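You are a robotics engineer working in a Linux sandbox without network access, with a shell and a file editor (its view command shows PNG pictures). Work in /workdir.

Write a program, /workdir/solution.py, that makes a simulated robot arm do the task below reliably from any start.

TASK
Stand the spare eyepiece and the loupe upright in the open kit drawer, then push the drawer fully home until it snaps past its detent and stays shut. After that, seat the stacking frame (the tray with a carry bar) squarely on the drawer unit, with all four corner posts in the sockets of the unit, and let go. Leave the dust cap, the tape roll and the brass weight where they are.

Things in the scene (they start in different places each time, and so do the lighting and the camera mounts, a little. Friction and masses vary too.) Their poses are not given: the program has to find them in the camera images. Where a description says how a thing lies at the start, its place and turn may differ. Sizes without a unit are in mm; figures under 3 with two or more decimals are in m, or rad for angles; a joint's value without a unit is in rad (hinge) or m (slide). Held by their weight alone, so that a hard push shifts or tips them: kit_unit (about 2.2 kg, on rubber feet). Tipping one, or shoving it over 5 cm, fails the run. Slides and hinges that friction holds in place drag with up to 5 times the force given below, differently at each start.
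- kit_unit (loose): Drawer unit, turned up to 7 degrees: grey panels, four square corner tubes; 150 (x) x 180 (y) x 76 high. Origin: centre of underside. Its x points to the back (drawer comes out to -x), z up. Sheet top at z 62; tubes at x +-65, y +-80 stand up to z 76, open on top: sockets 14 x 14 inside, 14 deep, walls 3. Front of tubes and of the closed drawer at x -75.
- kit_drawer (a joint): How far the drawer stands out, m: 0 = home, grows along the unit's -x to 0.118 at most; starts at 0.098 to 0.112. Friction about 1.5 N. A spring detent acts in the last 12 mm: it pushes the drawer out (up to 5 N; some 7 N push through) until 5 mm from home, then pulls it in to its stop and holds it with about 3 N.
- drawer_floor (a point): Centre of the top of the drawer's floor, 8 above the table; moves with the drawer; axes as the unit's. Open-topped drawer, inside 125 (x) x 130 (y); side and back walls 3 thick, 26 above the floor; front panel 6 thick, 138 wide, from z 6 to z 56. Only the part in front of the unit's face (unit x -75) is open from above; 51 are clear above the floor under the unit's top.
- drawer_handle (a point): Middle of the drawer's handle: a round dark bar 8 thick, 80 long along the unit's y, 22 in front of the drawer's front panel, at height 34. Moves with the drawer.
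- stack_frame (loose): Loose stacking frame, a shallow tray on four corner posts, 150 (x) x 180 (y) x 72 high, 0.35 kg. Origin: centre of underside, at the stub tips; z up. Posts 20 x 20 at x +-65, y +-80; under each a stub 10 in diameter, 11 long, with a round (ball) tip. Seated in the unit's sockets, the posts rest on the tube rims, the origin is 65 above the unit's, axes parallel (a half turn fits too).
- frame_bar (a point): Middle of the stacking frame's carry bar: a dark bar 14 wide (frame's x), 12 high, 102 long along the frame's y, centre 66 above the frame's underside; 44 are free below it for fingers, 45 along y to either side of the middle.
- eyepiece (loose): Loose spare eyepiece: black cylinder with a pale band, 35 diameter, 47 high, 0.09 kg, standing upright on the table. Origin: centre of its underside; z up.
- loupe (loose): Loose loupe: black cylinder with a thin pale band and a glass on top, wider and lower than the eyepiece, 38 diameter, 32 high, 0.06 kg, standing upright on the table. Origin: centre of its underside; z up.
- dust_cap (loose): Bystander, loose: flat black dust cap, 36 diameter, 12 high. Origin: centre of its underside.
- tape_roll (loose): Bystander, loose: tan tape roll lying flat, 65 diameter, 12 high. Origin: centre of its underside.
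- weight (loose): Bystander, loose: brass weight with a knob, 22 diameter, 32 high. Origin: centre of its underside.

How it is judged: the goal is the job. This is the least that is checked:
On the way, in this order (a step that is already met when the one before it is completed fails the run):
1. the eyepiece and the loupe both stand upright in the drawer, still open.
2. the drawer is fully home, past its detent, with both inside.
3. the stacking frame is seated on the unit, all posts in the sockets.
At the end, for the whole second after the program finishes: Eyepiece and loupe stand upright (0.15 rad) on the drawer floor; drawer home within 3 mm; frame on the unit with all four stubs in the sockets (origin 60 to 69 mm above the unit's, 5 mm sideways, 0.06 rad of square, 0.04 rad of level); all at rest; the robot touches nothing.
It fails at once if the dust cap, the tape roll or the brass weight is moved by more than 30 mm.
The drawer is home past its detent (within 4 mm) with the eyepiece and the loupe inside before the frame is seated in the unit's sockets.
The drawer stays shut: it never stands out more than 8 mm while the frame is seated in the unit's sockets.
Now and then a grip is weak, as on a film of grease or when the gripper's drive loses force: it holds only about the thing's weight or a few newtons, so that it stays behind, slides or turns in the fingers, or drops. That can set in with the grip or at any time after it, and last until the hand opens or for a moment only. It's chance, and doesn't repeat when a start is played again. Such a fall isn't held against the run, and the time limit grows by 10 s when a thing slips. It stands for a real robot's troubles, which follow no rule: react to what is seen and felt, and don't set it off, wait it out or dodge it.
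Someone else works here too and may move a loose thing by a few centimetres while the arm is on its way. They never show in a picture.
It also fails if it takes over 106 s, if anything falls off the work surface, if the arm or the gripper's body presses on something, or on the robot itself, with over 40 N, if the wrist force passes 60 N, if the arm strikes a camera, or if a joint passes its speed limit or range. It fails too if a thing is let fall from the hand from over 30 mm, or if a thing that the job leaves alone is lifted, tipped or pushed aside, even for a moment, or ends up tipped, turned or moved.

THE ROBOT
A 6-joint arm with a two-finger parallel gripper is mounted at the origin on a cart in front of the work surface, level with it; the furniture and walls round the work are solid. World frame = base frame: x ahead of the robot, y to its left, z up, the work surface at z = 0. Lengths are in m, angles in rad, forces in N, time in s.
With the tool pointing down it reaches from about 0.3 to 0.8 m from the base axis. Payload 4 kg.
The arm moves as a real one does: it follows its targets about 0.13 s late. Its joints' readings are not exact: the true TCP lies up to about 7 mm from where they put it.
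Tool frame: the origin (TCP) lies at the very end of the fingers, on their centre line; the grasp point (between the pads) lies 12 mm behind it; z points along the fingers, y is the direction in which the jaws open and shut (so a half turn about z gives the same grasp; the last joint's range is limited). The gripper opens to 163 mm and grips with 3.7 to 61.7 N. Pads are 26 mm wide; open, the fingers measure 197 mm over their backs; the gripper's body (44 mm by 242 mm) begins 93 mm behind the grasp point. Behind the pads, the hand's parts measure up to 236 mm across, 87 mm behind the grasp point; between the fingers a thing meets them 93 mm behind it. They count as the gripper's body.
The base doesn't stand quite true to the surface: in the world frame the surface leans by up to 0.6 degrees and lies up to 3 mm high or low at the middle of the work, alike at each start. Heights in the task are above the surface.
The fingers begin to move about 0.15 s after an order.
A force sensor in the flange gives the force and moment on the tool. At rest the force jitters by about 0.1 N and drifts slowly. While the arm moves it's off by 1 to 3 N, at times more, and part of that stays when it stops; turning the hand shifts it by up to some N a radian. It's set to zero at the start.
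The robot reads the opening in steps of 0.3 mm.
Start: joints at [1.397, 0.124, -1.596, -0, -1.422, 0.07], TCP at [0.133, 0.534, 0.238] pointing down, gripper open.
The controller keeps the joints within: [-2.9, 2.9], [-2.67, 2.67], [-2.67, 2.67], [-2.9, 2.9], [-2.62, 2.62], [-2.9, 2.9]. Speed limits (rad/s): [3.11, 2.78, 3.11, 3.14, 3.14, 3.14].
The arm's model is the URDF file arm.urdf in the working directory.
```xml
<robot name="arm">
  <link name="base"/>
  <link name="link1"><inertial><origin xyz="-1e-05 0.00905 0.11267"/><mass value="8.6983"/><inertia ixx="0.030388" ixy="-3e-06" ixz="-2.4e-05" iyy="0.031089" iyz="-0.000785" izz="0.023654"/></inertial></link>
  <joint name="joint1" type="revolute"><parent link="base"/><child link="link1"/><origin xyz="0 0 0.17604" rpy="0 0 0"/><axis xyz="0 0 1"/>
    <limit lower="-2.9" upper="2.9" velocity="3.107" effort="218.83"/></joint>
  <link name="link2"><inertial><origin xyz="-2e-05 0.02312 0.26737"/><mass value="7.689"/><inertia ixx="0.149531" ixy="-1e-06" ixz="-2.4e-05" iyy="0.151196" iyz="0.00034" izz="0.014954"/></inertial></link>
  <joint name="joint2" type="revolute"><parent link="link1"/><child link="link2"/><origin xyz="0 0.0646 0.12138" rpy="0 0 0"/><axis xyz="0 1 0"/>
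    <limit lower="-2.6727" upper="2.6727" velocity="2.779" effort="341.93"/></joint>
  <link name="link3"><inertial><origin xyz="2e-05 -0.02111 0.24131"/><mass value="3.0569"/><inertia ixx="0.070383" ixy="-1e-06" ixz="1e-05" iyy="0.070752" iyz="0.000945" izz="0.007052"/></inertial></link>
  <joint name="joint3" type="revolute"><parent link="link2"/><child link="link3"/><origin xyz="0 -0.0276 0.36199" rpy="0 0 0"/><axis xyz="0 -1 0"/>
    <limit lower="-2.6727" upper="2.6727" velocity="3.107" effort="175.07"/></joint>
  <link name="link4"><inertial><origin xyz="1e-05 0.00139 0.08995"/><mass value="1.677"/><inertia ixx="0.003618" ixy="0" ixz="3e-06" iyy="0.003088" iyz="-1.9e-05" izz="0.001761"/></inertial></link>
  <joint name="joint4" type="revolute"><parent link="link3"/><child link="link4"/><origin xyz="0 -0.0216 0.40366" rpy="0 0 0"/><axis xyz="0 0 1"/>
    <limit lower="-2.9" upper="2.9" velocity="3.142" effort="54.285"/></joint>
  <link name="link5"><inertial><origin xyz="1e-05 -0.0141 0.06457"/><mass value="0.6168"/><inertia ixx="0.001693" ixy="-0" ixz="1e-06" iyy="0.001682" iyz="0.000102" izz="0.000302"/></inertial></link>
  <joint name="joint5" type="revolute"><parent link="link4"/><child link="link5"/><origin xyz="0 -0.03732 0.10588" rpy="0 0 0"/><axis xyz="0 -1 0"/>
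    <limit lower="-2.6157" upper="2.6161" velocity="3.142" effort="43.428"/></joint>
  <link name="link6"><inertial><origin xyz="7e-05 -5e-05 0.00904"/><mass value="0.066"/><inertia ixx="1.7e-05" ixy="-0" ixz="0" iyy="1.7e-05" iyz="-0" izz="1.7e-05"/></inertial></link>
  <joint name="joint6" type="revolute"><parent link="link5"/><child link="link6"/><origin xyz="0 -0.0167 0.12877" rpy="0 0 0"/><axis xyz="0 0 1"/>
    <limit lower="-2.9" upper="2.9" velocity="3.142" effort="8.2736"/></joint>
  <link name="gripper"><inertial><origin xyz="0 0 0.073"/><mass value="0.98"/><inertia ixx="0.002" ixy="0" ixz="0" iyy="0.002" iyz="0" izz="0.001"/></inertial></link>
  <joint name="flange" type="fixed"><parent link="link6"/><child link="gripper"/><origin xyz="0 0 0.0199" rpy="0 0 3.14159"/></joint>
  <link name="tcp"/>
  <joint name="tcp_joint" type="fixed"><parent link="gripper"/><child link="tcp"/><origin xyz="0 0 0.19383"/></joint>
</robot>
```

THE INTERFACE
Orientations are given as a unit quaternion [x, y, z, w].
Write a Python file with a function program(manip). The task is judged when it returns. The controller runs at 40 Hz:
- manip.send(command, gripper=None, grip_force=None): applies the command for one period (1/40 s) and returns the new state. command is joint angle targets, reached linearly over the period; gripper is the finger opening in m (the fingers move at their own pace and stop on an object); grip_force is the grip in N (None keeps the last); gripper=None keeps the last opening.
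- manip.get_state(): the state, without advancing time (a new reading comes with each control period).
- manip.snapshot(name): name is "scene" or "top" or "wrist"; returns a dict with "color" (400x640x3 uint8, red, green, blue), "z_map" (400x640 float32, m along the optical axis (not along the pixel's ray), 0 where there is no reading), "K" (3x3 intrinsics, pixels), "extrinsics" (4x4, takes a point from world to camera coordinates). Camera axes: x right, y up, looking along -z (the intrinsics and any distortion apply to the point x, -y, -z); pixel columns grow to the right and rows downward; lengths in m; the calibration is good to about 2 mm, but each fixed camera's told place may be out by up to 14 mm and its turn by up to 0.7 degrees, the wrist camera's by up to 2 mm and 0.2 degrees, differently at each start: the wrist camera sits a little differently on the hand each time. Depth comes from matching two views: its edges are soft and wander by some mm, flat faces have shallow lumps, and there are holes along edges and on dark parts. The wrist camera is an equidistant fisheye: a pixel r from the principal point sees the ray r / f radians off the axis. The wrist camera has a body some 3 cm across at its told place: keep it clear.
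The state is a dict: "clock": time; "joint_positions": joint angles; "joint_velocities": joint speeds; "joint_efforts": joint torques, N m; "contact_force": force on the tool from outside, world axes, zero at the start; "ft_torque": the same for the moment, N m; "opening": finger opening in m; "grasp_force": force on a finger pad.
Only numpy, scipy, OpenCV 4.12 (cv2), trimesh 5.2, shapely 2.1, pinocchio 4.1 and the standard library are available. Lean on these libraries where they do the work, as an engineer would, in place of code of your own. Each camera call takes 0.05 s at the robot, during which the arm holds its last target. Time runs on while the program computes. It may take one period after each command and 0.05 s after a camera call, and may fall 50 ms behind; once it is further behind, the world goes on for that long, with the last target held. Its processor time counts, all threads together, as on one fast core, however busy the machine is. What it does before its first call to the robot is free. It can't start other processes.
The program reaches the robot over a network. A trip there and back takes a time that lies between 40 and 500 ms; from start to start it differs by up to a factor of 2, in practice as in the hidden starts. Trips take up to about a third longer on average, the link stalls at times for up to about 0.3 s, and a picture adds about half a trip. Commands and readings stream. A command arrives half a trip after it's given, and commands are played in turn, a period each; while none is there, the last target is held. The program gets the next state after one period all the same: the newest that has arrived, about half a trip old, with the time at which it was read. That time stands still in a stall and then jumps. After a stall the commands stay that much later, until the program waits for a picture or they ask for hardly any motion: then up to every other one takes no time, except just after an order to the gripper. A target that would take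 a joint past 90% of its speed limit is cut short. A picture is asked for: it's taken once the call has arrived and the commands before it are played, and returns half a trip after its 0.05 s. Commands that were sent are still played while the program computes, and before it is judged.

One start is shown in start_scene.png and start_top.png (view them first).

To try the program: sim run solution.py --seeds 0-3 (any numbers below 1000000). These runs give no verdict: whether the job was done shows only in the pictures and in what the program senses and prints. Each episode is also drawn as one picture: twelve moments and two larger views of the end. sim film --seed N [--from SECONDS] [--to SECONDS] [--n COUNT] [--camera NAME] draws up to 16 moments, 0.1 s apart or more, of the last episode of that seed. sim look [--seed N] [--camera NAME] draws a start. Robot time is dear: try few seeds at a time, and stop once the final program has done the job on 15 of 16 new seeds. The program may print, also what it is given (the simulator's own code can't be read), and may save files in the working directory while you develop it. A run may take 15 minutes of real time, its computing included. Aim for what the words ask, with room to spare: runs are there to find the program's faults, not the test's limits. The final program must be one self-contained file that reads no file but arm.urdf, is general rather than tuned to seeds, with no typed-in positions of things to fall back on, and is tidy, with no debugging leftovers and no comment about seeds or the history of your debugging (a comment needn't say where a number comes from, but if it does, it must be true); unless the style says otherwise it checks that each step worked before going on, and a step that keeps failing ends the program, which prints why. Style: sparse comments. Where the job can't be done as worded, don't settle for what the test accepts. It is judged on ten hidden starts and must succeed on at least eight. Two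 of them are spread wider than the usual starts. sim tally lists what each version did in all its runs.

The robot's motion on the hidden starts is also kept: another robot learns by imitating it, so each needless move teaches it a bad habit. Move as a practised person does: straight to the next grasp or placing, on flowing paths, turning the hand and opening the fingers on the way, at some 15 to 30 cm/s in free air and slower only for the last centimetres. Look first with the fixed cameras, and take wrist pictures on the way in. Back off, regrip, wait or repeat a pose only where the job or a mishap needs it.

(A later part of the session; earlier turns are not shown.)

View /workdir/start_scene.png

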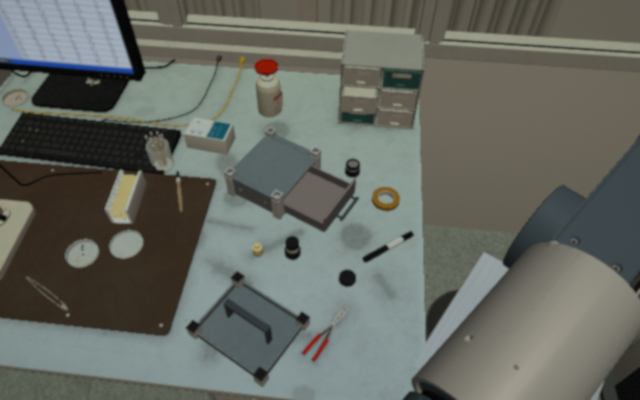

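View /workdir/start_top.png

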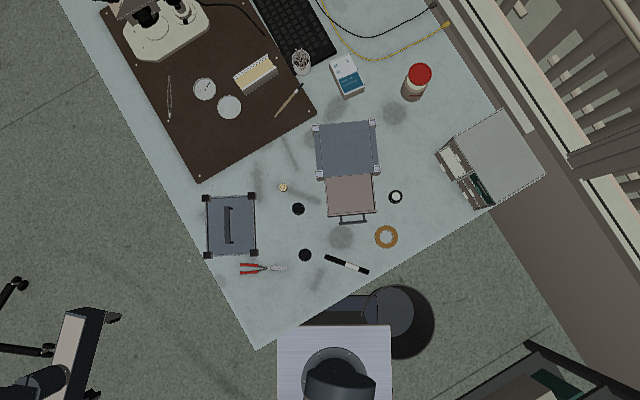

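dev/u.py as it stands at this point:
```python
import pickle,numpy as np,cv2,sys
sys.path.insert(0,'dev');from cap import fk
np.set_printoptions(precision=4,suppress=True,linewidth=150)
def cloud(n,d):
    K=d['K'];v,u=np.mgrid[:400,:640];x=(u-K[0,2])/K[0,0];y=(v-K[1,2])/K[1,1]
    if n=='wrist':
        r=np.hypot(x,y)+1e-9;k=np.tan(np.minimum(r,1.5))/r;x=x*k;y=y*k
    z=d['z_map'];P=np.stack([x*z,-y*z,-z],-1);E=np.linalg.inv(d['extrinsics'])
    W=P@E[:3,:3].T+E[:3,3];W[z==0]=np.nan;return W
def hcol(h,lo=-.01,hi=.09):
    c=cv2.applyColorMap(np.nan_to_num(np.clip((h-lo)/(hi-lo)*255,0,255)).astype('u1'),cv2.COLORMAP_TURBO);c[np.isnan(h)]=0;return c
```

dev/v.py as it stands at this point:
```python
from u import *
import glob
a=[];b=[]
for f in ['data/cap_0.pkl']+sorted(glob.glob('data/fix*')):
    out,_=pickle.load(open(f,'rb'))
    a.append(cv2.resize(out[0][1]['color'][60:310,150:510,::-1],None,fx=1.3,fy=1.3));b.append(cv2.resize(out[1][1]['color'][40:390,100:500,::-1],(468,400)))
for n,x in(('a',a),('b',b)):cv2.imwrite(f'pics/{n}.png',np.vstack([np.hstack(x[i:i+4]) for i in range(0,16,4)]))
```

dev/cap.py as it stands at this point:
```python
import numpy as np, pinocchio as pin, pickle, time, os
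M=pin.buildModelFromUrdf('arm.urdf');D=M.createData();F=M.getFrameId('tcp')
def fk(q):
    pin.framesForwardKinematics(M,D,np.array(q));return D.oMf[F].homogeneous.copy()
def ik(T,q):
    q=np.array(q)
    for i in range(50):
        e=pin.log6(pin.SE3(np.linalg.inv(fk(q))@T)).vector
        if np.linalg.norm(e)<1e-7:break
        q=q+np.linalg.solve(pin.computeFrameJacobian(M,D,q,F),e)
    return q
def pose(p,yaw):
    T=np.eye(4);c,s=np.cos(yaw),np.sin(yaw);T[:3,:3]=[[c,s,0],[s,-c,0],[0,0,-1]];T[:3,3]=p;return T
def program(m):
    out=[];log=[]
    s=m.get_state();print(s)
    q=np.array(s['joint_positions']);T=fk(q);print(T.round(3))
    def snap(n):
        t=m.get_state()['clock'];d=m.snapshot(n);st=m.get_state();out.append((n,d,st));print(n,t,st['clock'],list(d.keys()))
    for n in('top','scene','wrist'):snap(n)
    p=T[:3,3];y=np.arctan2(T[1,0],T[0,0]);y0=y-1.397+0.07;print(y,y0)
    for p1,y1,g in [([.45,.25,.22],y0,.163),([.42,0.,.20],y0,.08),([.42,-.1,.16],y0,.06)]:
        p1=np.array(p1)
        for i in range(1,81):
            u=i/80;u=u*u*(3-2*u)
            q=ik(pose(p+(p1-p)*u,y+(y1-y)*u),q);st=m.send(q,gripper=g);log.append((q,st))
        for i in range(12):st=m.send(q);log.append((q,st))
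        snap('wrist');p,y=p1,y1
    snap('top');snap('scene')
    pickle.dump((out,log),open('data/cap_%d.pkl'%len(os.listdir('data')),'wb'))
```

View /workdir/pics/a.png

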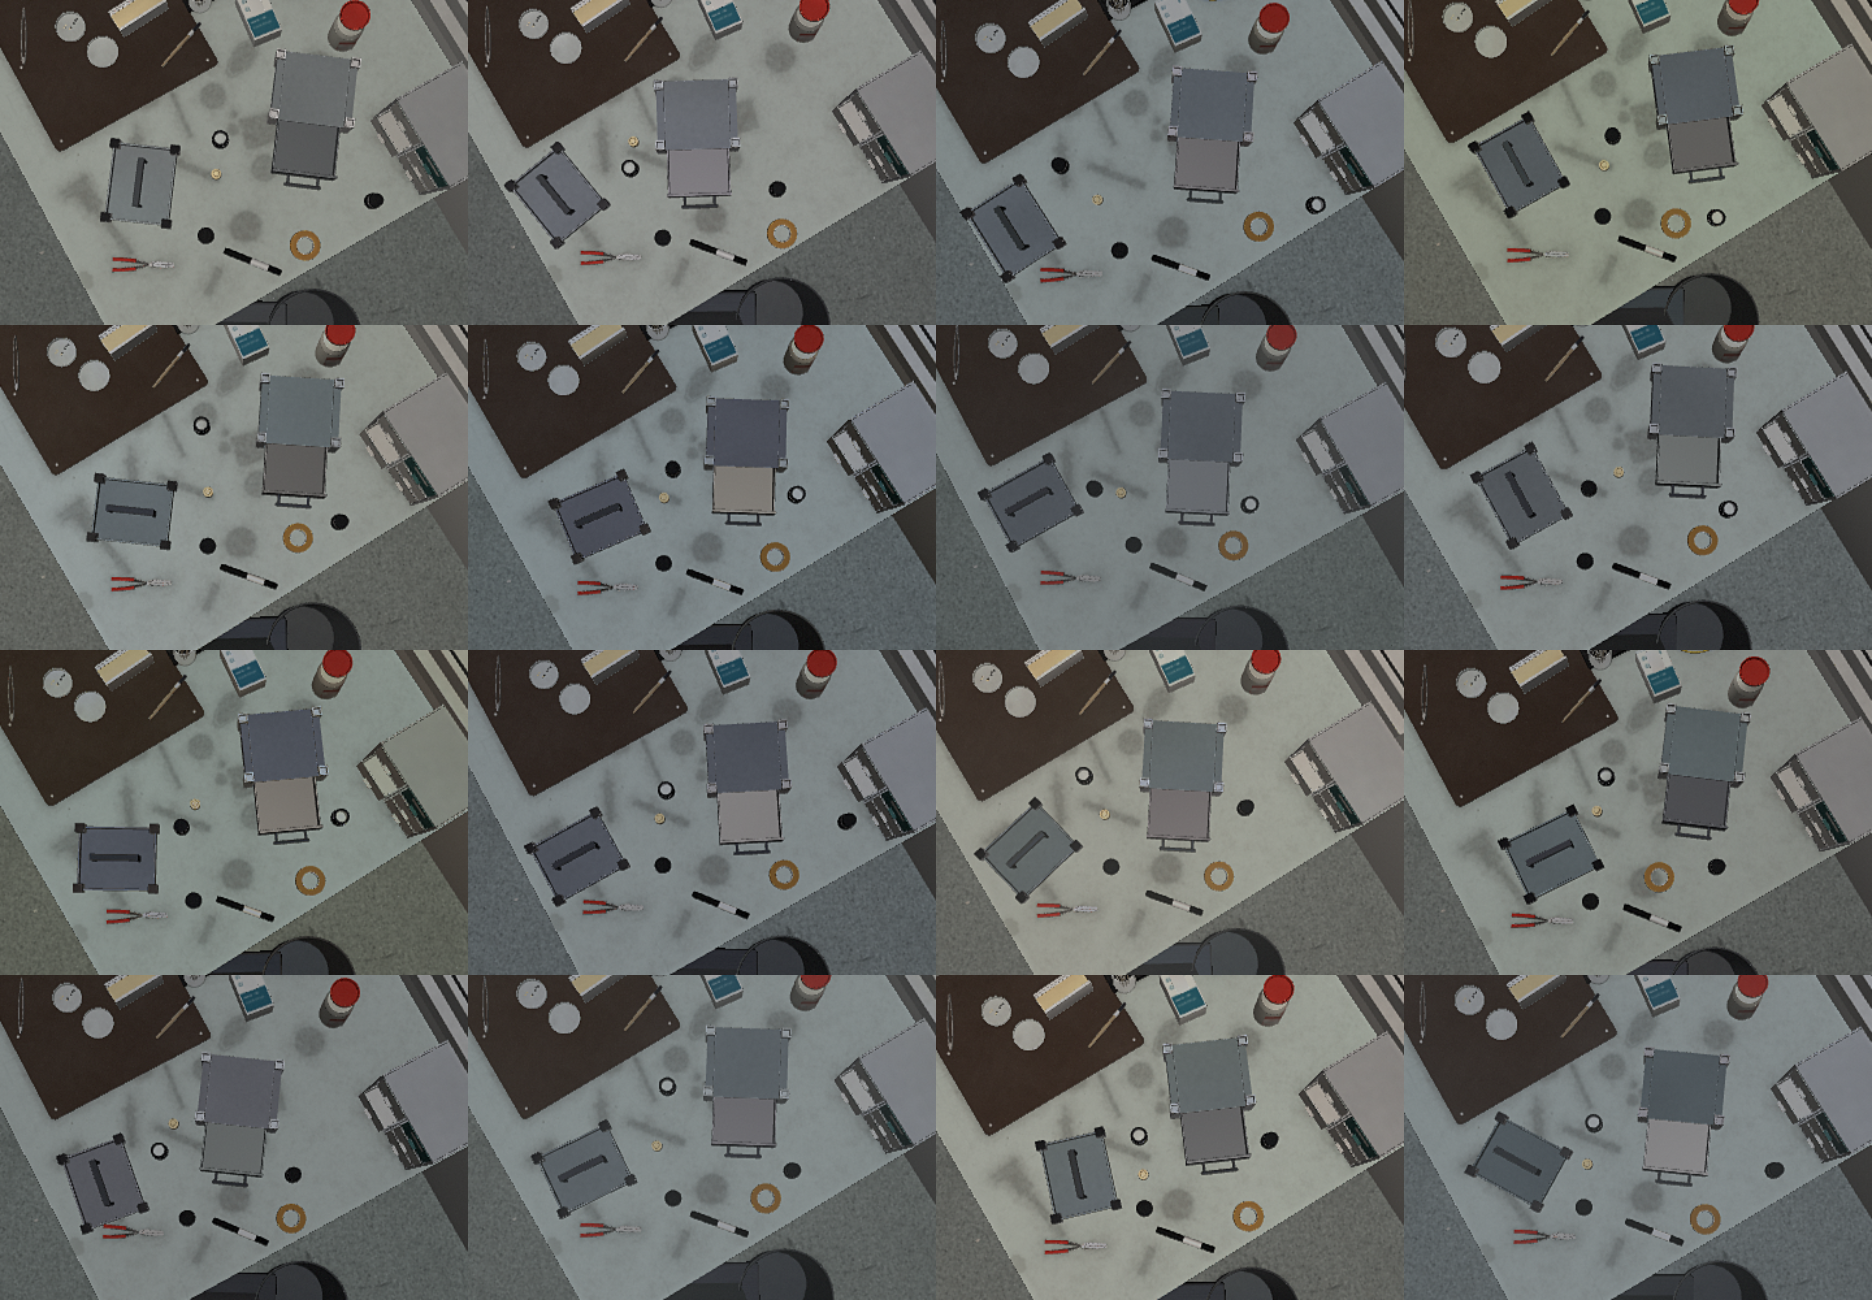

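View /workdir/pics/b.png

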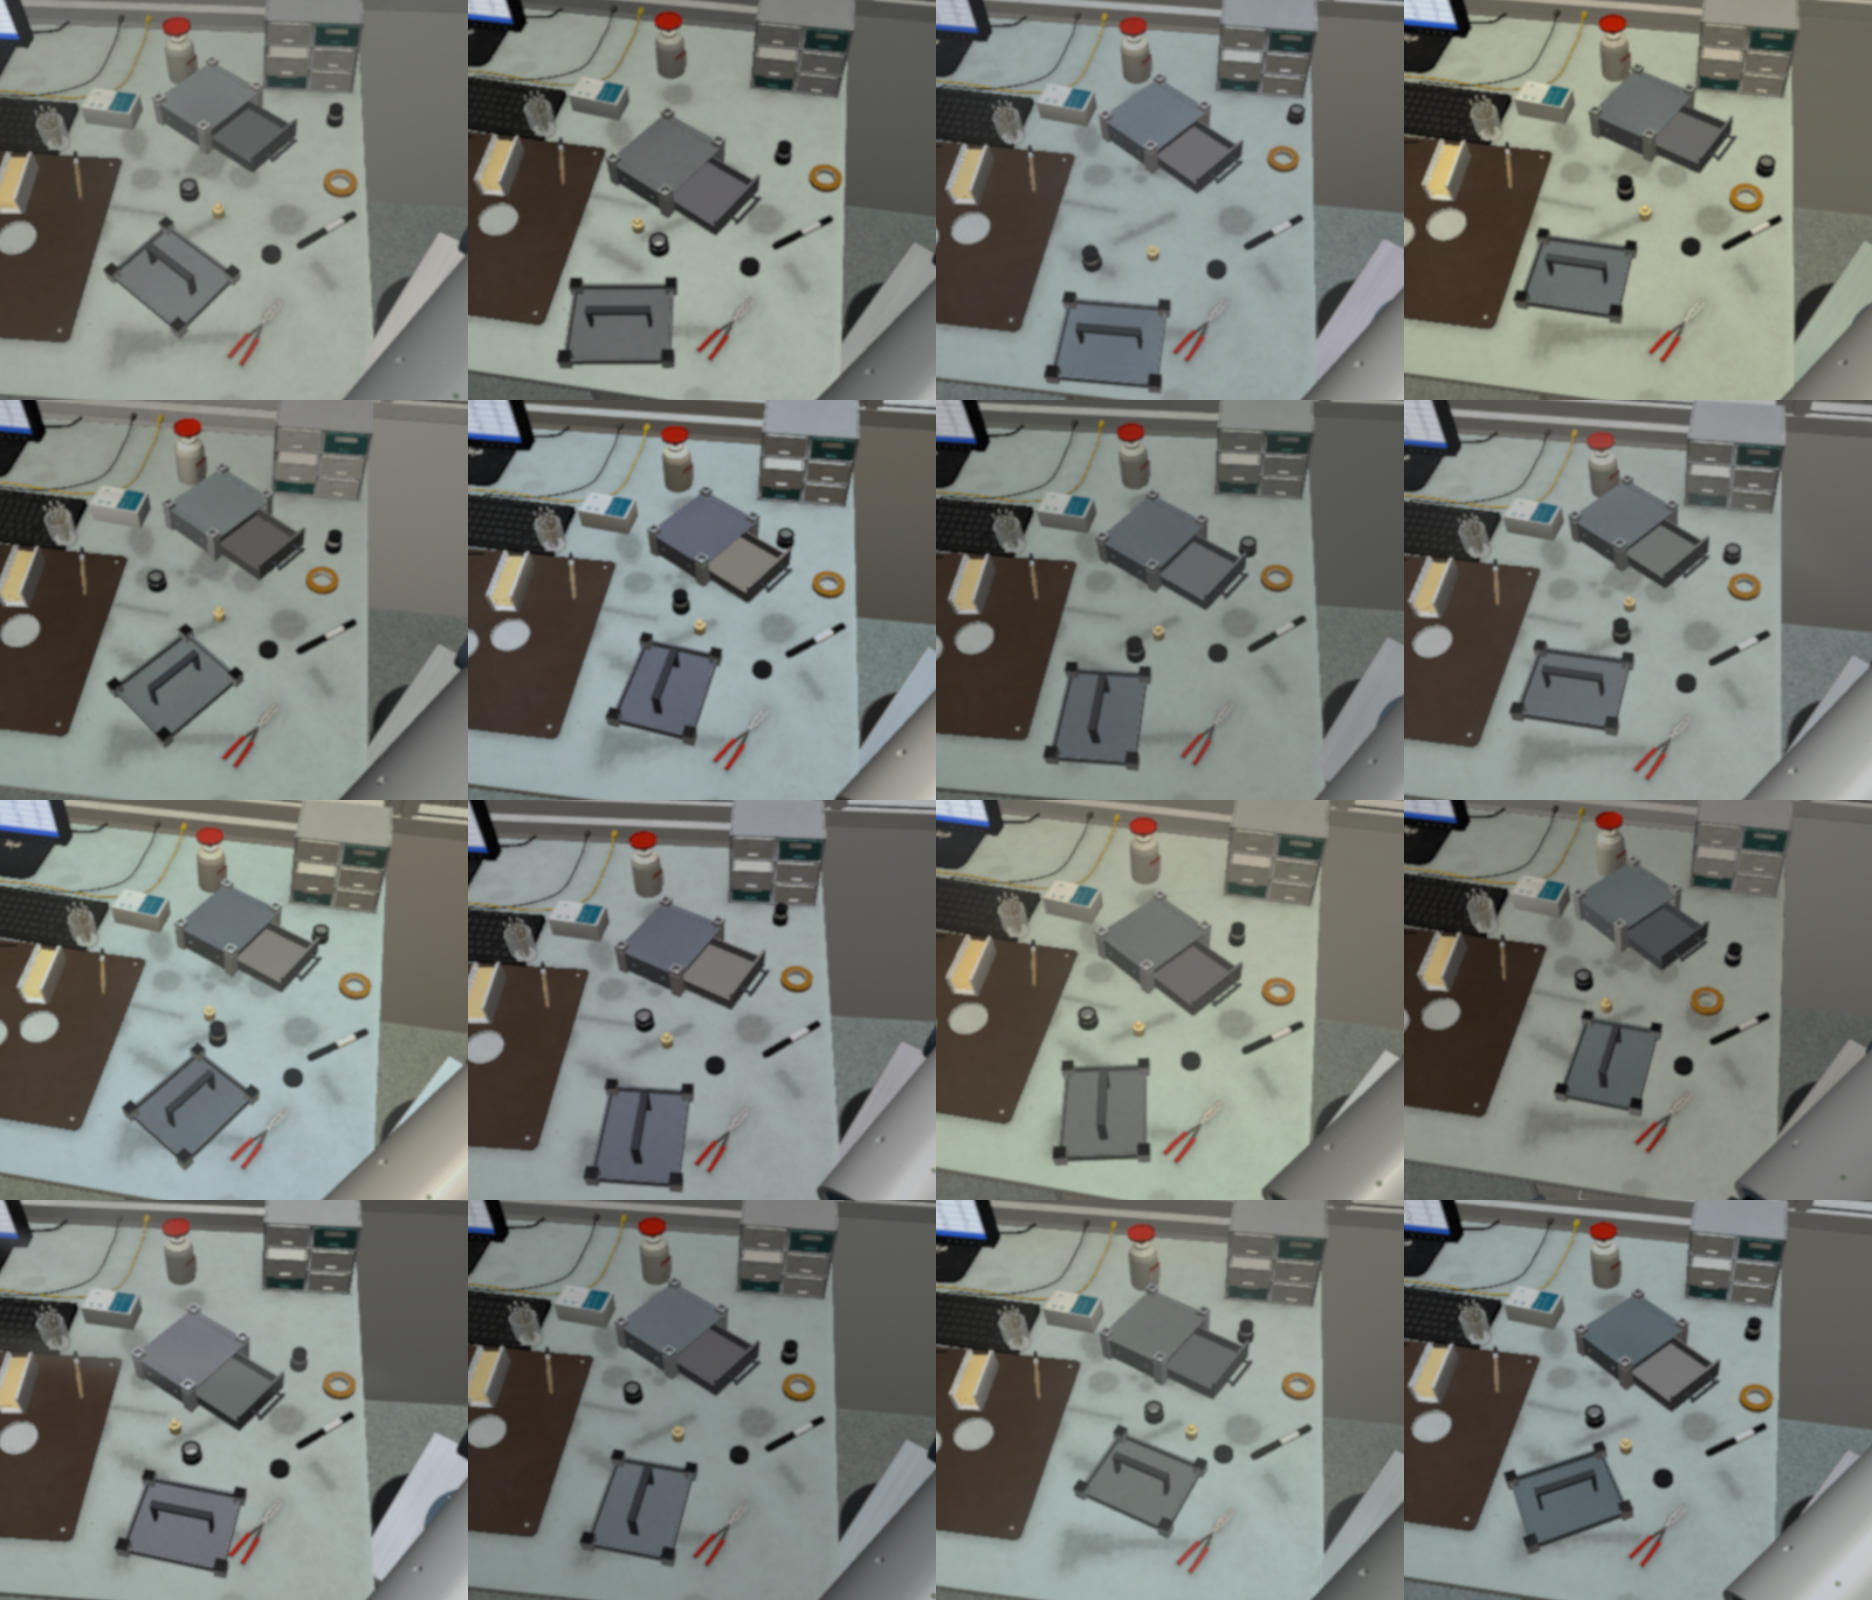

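```bash
cd /workdir; python3 - <<'E'
s=open('dev/cap.py').read()
s=s.replace("[([.45,.25,.22],y0,.163),([.42,0.,.20],y0,.08),([.42,-.1,.16],y0,.06)]","[([.47,.2,.13],0,.05),([.58,.02,.11],0,.06),([.57,-.16,.12],0,.06),([.66,-.16,.14],-1.57,.014)]")
s=s.replace("range(1,81)","range(1,61)").replace("i/80","i/60").replace("        for i in range(12)","        snap('wrist')\n        for i in range(8)").replace("    snap('top');snap('scene')\n","").replace("'data/cap_%d.pkl'%len(os.listdir('data'))","'data/cap_1.pkl'").replace("for n in('top','scene','wrist'):snap(n)","snap('top')").replace(";print(s)","")
open('dev/cap1.py','w').write(s)
E
sim run dev/cap1.py --seeds 0
cat > dev/v.py <<'E'
from u import *
out,log=pickle.load(open('data/cap_1.pkl','rb'))
rows=[]
for i in (2,4,6,8):
    n,d,_=out[i];W=cloud(n,d);rows.append(np.hstack([out[i-1][1]['color'][...,::-1],d['color'][...,::-1],hcol(W[...,2],-.005,.085)]))
    print(np.linalg.inv(d['extrinsics'])[:3,3]-np.linalg.inv(out[i-1][1]['extrinsics'])[:3,3])
cv2.imwrite('pics/b.png',np.vstack(rows))
def ortho(d,c,r,z=None):
    W=cloud('wrist',d);ok=~np.isnan(W[...,0]);P=W[ok];C=d['color'][ok][:,::-1];o=np.argsort(P[:,2]);P=P[o];C=C[o]
    n=int(2*r*1000);i=((c[0]+r-P[:,0])*1000).astype(int);j=((c[1]+r-P[:,1])*1000).astype(int);k=(i>=0)&(j>=0)&(i<n)&(j<n)&(P[:,2]<.1)
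    H=np.full((n,n),np.nan);H[i[k],j[k]]=P[k,2];I=np.zeros((n,n,3),'u1');I[i[k],j[k]]=C[k]
    return cv2.resize(np.hstack([I,hcol(H,-.005,.085)]),None,fx=2,fy=2,interpolation=0)
cv2.imwrite('pics/a.png',np.vstack([np.hstack([ortho(out[i][1],c,.15) for i in ii])[:, :1200] for ii,c in(((2,),(.49,.2)),((6,),(.6,-.16)),((8,),(.68,-.16)))]))
E
python3 dev/v.py
```

View /workdir/pics/b.png

View /workdir/pics/a.png

```text
seed 0: ran (11.17 s)
  peaks (forces smoothed over 0.04 s; joint_speed as a share of its limit): {'wrist_N': 1.37, 'joint_speed': 0.49}
  printed:
    [[ 0.241  0.97  -0.     0.133]
     [ 0.97  -0.241 -0.001  0.534]
     [-0.001 -0.    -1.     0.238]
     [ 0.     0.     0.     1.   ]]
    top 0.0 0.225 ['color', 'z_map', 'K', 'extrinsics']
    1.3270102659952743 1.0265995274261197e-05
    wrist 1.725 2.1 ['color', 'z_map', 'K', 'extrinsics']
    wrist 2.2917 2.6417 ['color', 'z_map', 'K', 'extrinsics']
    wrist 4.15 4.5 ['color', 'z_map', 'K', 'extrinsics']
    wrist 4.7 5.025 ['color', 'z_map', 'K', 'extrinsics']
    wrist 6.525 6.8667 ['color', 'z_map', 'K', 'extrinsics']
    wrist 7.0583 7.4 ['color', 'z_map', 'K', 'extrinsics']
    wrist 8.875 9.2333 ['color', 'z_map', 'K', 'extrinsics']
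    wrist 9.45 9.7833 ['color', 'z_map', 'K', 'extrinsics']
seed 0 drawn, picture: /workdir/pics/film_17_0.png
1 run
[ 0.008  -0.0078 -0.0018]
[ 0.0017 -0.0032 -0.0004]
[-0.0001 -0.0033  0.0003]
[0.     0.0038 0.0003]
```

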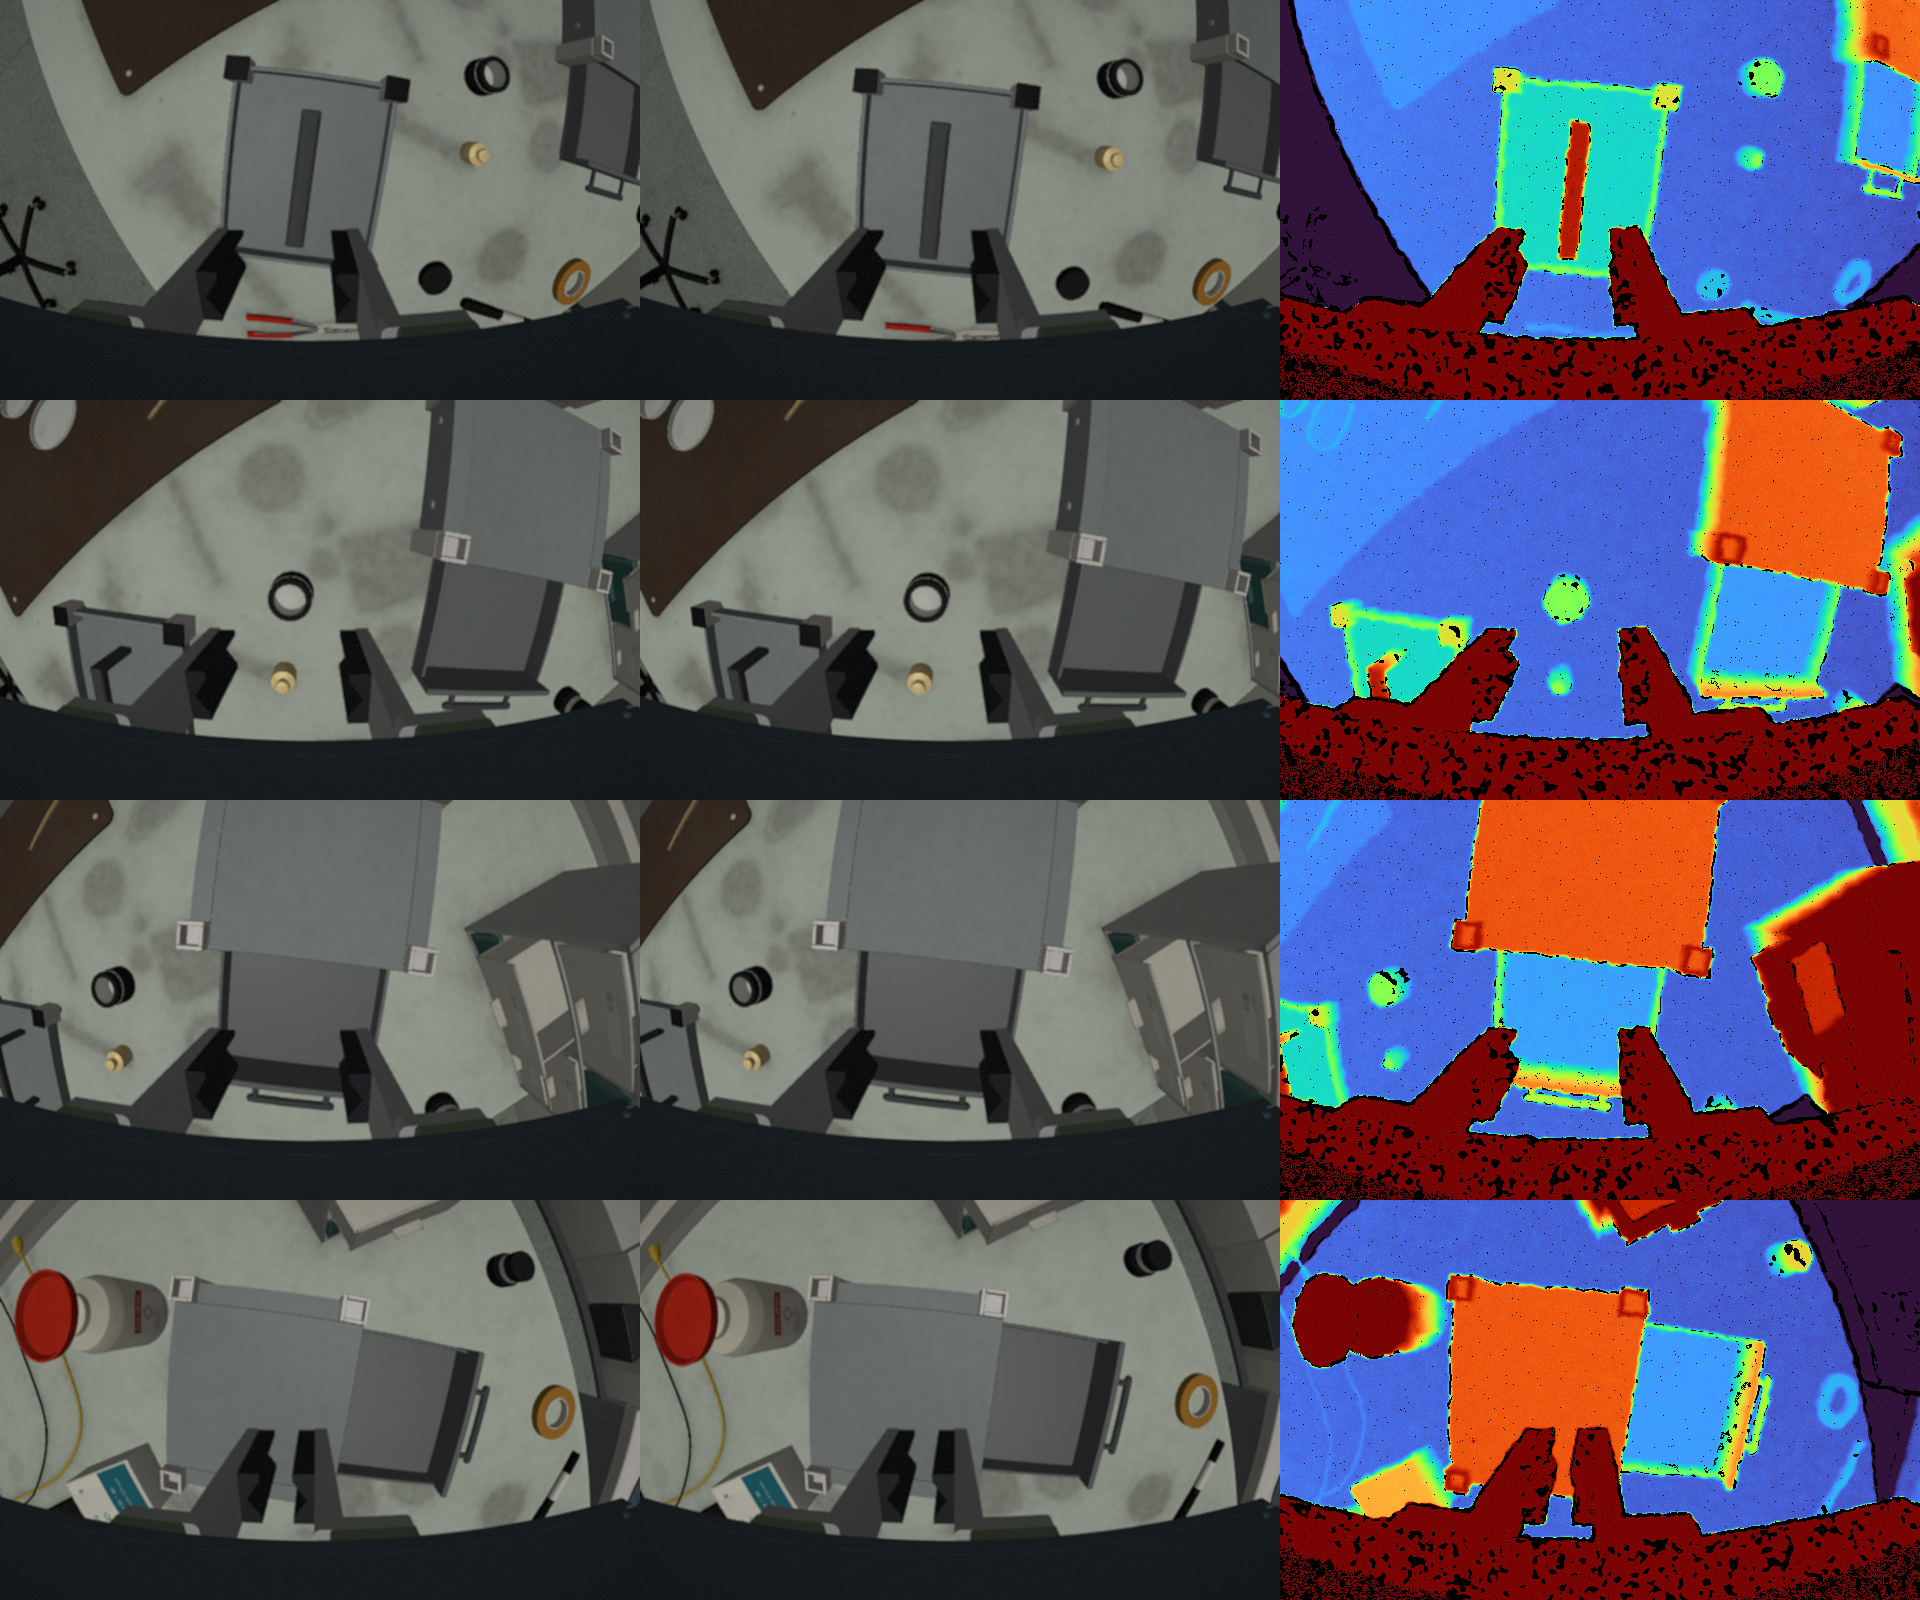

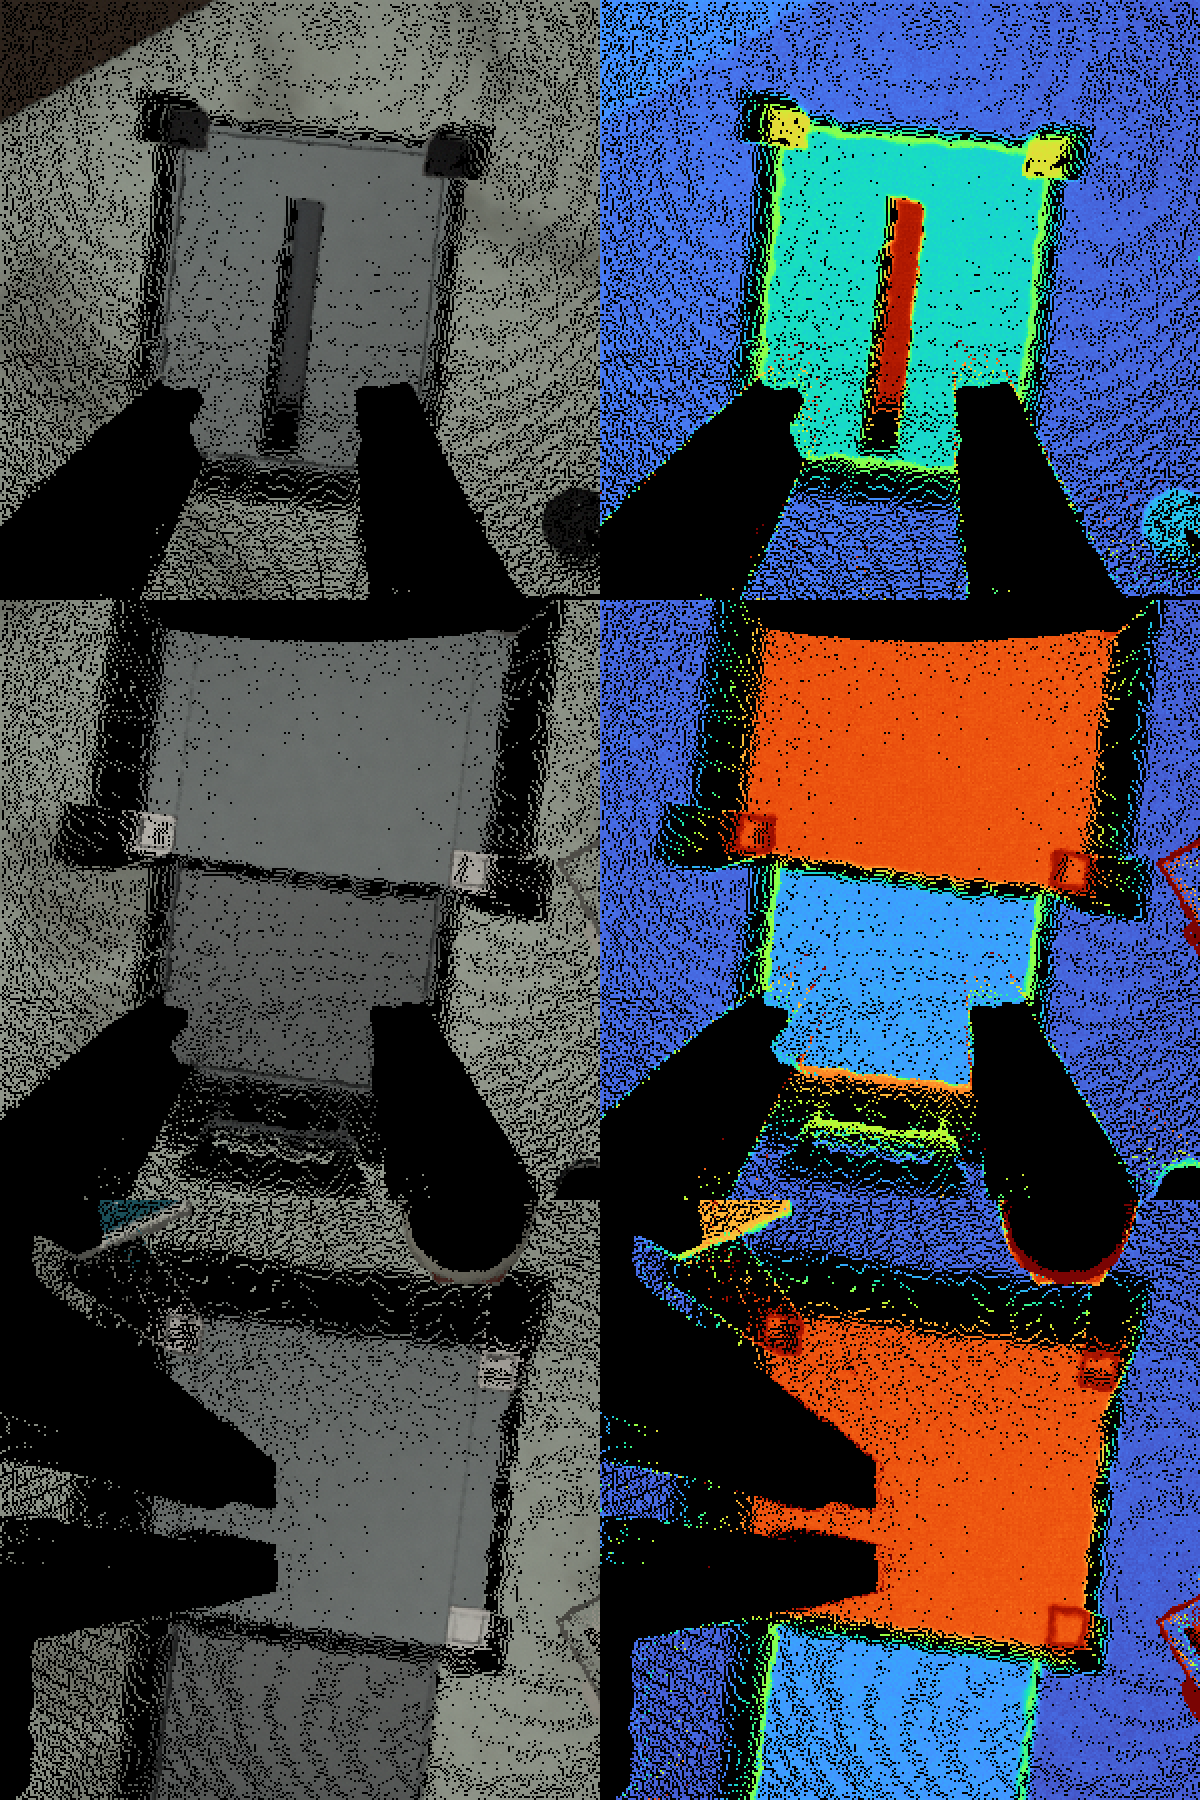

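```bash
cd /workdir; cat > dev/v.py <<'E'
from u import *
out,log=pickle.load(open('data/cap_1.pkl','rb'))
def plane(W):
    P=W[::3,::3].reshape(-1,3);P=P[np.abs(P[:,2]-.003)<.01];A=np.c_[P[:,:2],np.ones(len(P))];c=np.array([0,0,np.median(P[:,2])])
    for t in(.004,.003,.002,.0015,.0015):
        k=np.abs(A@c-P[:,2])<t;c=np.linalg.lstsq(A[k],P[k,2],rcond=None)[0]
    return c,np.std((A@c-P[:,2])[k])
for i in range(1,9):
    W=cloud('wrist',out[i][1]);c,s=plane(W);h=(W[...,2]-W[...,0]*c[0]-W[...,1]*c[1]-c[2])*1000
    hs,e=np.histogram(h[~np.isnan(h)],np.arange(2,80,.25));hs=np.convolve(hs,np.ones(3),'same')
    print(i,c,c@[.55,0,1],s,[(float(e[k]+.125),int(hs[k])) for k in range(4,len(hs)-1) if hs[k]==hs[max(0,k-8):k+9].max() and hs[k]>200])
def cr(i,u,v,r=40):return cv2.resize(np.clip(out[i][1]['color'][v-r:v+r,u-r:u+r,::-1]*1.3,0,255).astype('u1'),(480,480),interpolation=cv2.INTER_CUBIC)
cv2.imwrite('pics/a.png',np.vstack([np.hstack([cr(6,186,135),cr(6,417,160),cr(4,450,148),cr(8,178,280)]),np.hstack([cr(2,226,82),cr(2,385,96),cr(2,298,130),cr(4,172,232)])]))
E
python3 dev/v.py
```

View /workdir/pics/a.png

```text
1 [-0.0023  0.0088  0.0063] 0.004996185463313473 0.0006734498539158087 [(3.875, 3846), (8.375, 1850), (15.875, 7743), (22.125, 458), (29.375, 786), (41.625, 310), (62.125, 963), (71.625, 755)]
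2 [-0.002   0.0086  0.0062] 0.005064628628504467 0.000669643277328923 [(3.875, 4704), (8.375, 1915), (15.875, 7680), (21.625, 460), (29.375, 757), (41.625, 348), (62.125, 1074), (71.625, 760)]
3 [-0.0013  0.0059  0.0066] 0.005861675599468247 0.0006565569027694689 [(3.875, 9928), (8.375, 4256), (15.875, 2078), (21.875, 505), (30.875, 829), (36.875, 306), (41.875, 364), (48.375, 204), (55.125, 307), (62.375, 9758), (72.125, 235)]
4 [-0.0015  0.0057  0.0067] 0.005873583238129247 0.0006538709420848204 [(4.125, 9837), (8.375, 4317), (15.875, 2049), (22.625, 506), (30.625, 878), (37.625, 288), (41.625, 382), (55.375, 331), (55.625, 331), (62.375, 10203), (71.875, 238)]
5 [-0.0015  0.0038  0.0071] 0.006297998801157843 0.000659899208191664 [(4.125, 3159), (8.375, 5426), (15.875, 1531), (23.375, 363), (30.875, 467), (37.375, 290), (41.375, 206), (45.875, 436), (55.875, 282), (62.375, 14449), (70.875, 1189), (75.375, 266)]
6 [-0.0016  0.0037  0.0072] 0.006296812551322579 0.0006622358347414191 [(4.125, 3064), (8.375, 5370), (15.625, 1492), (22.125, 371), (30.875, 461), (37.625, 284), (46.125, 418), (55.125, 275), (62.375, 14377), (70.875, 1181)]
7 [0.0038 0.0023 0.0032] 0.005297757531370647 0.0006808259754285367 [(8.375, 4842), (12.375, 730), (19.875, 279), (20.375, 279), (24.125, 310), (29.125, 306), (37.125, 277), (46.375, 427), (50.375, 1164), (55.375, 283), (62.375, 11380), (70.875, 532)]
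8 [0.0038 0.0024 0.0032] 0.005296575763272639 0.0006785088106795506 [(8.375, 4767), (12.125, 744), (26.875, 317), (31.125, 315), (36.875, 289), (46.375, 443), (50.375, 1109), (54.875, 279), (55.875, 279), (62.375, 11600), (71.125, 356), (74.625, 273)]
```

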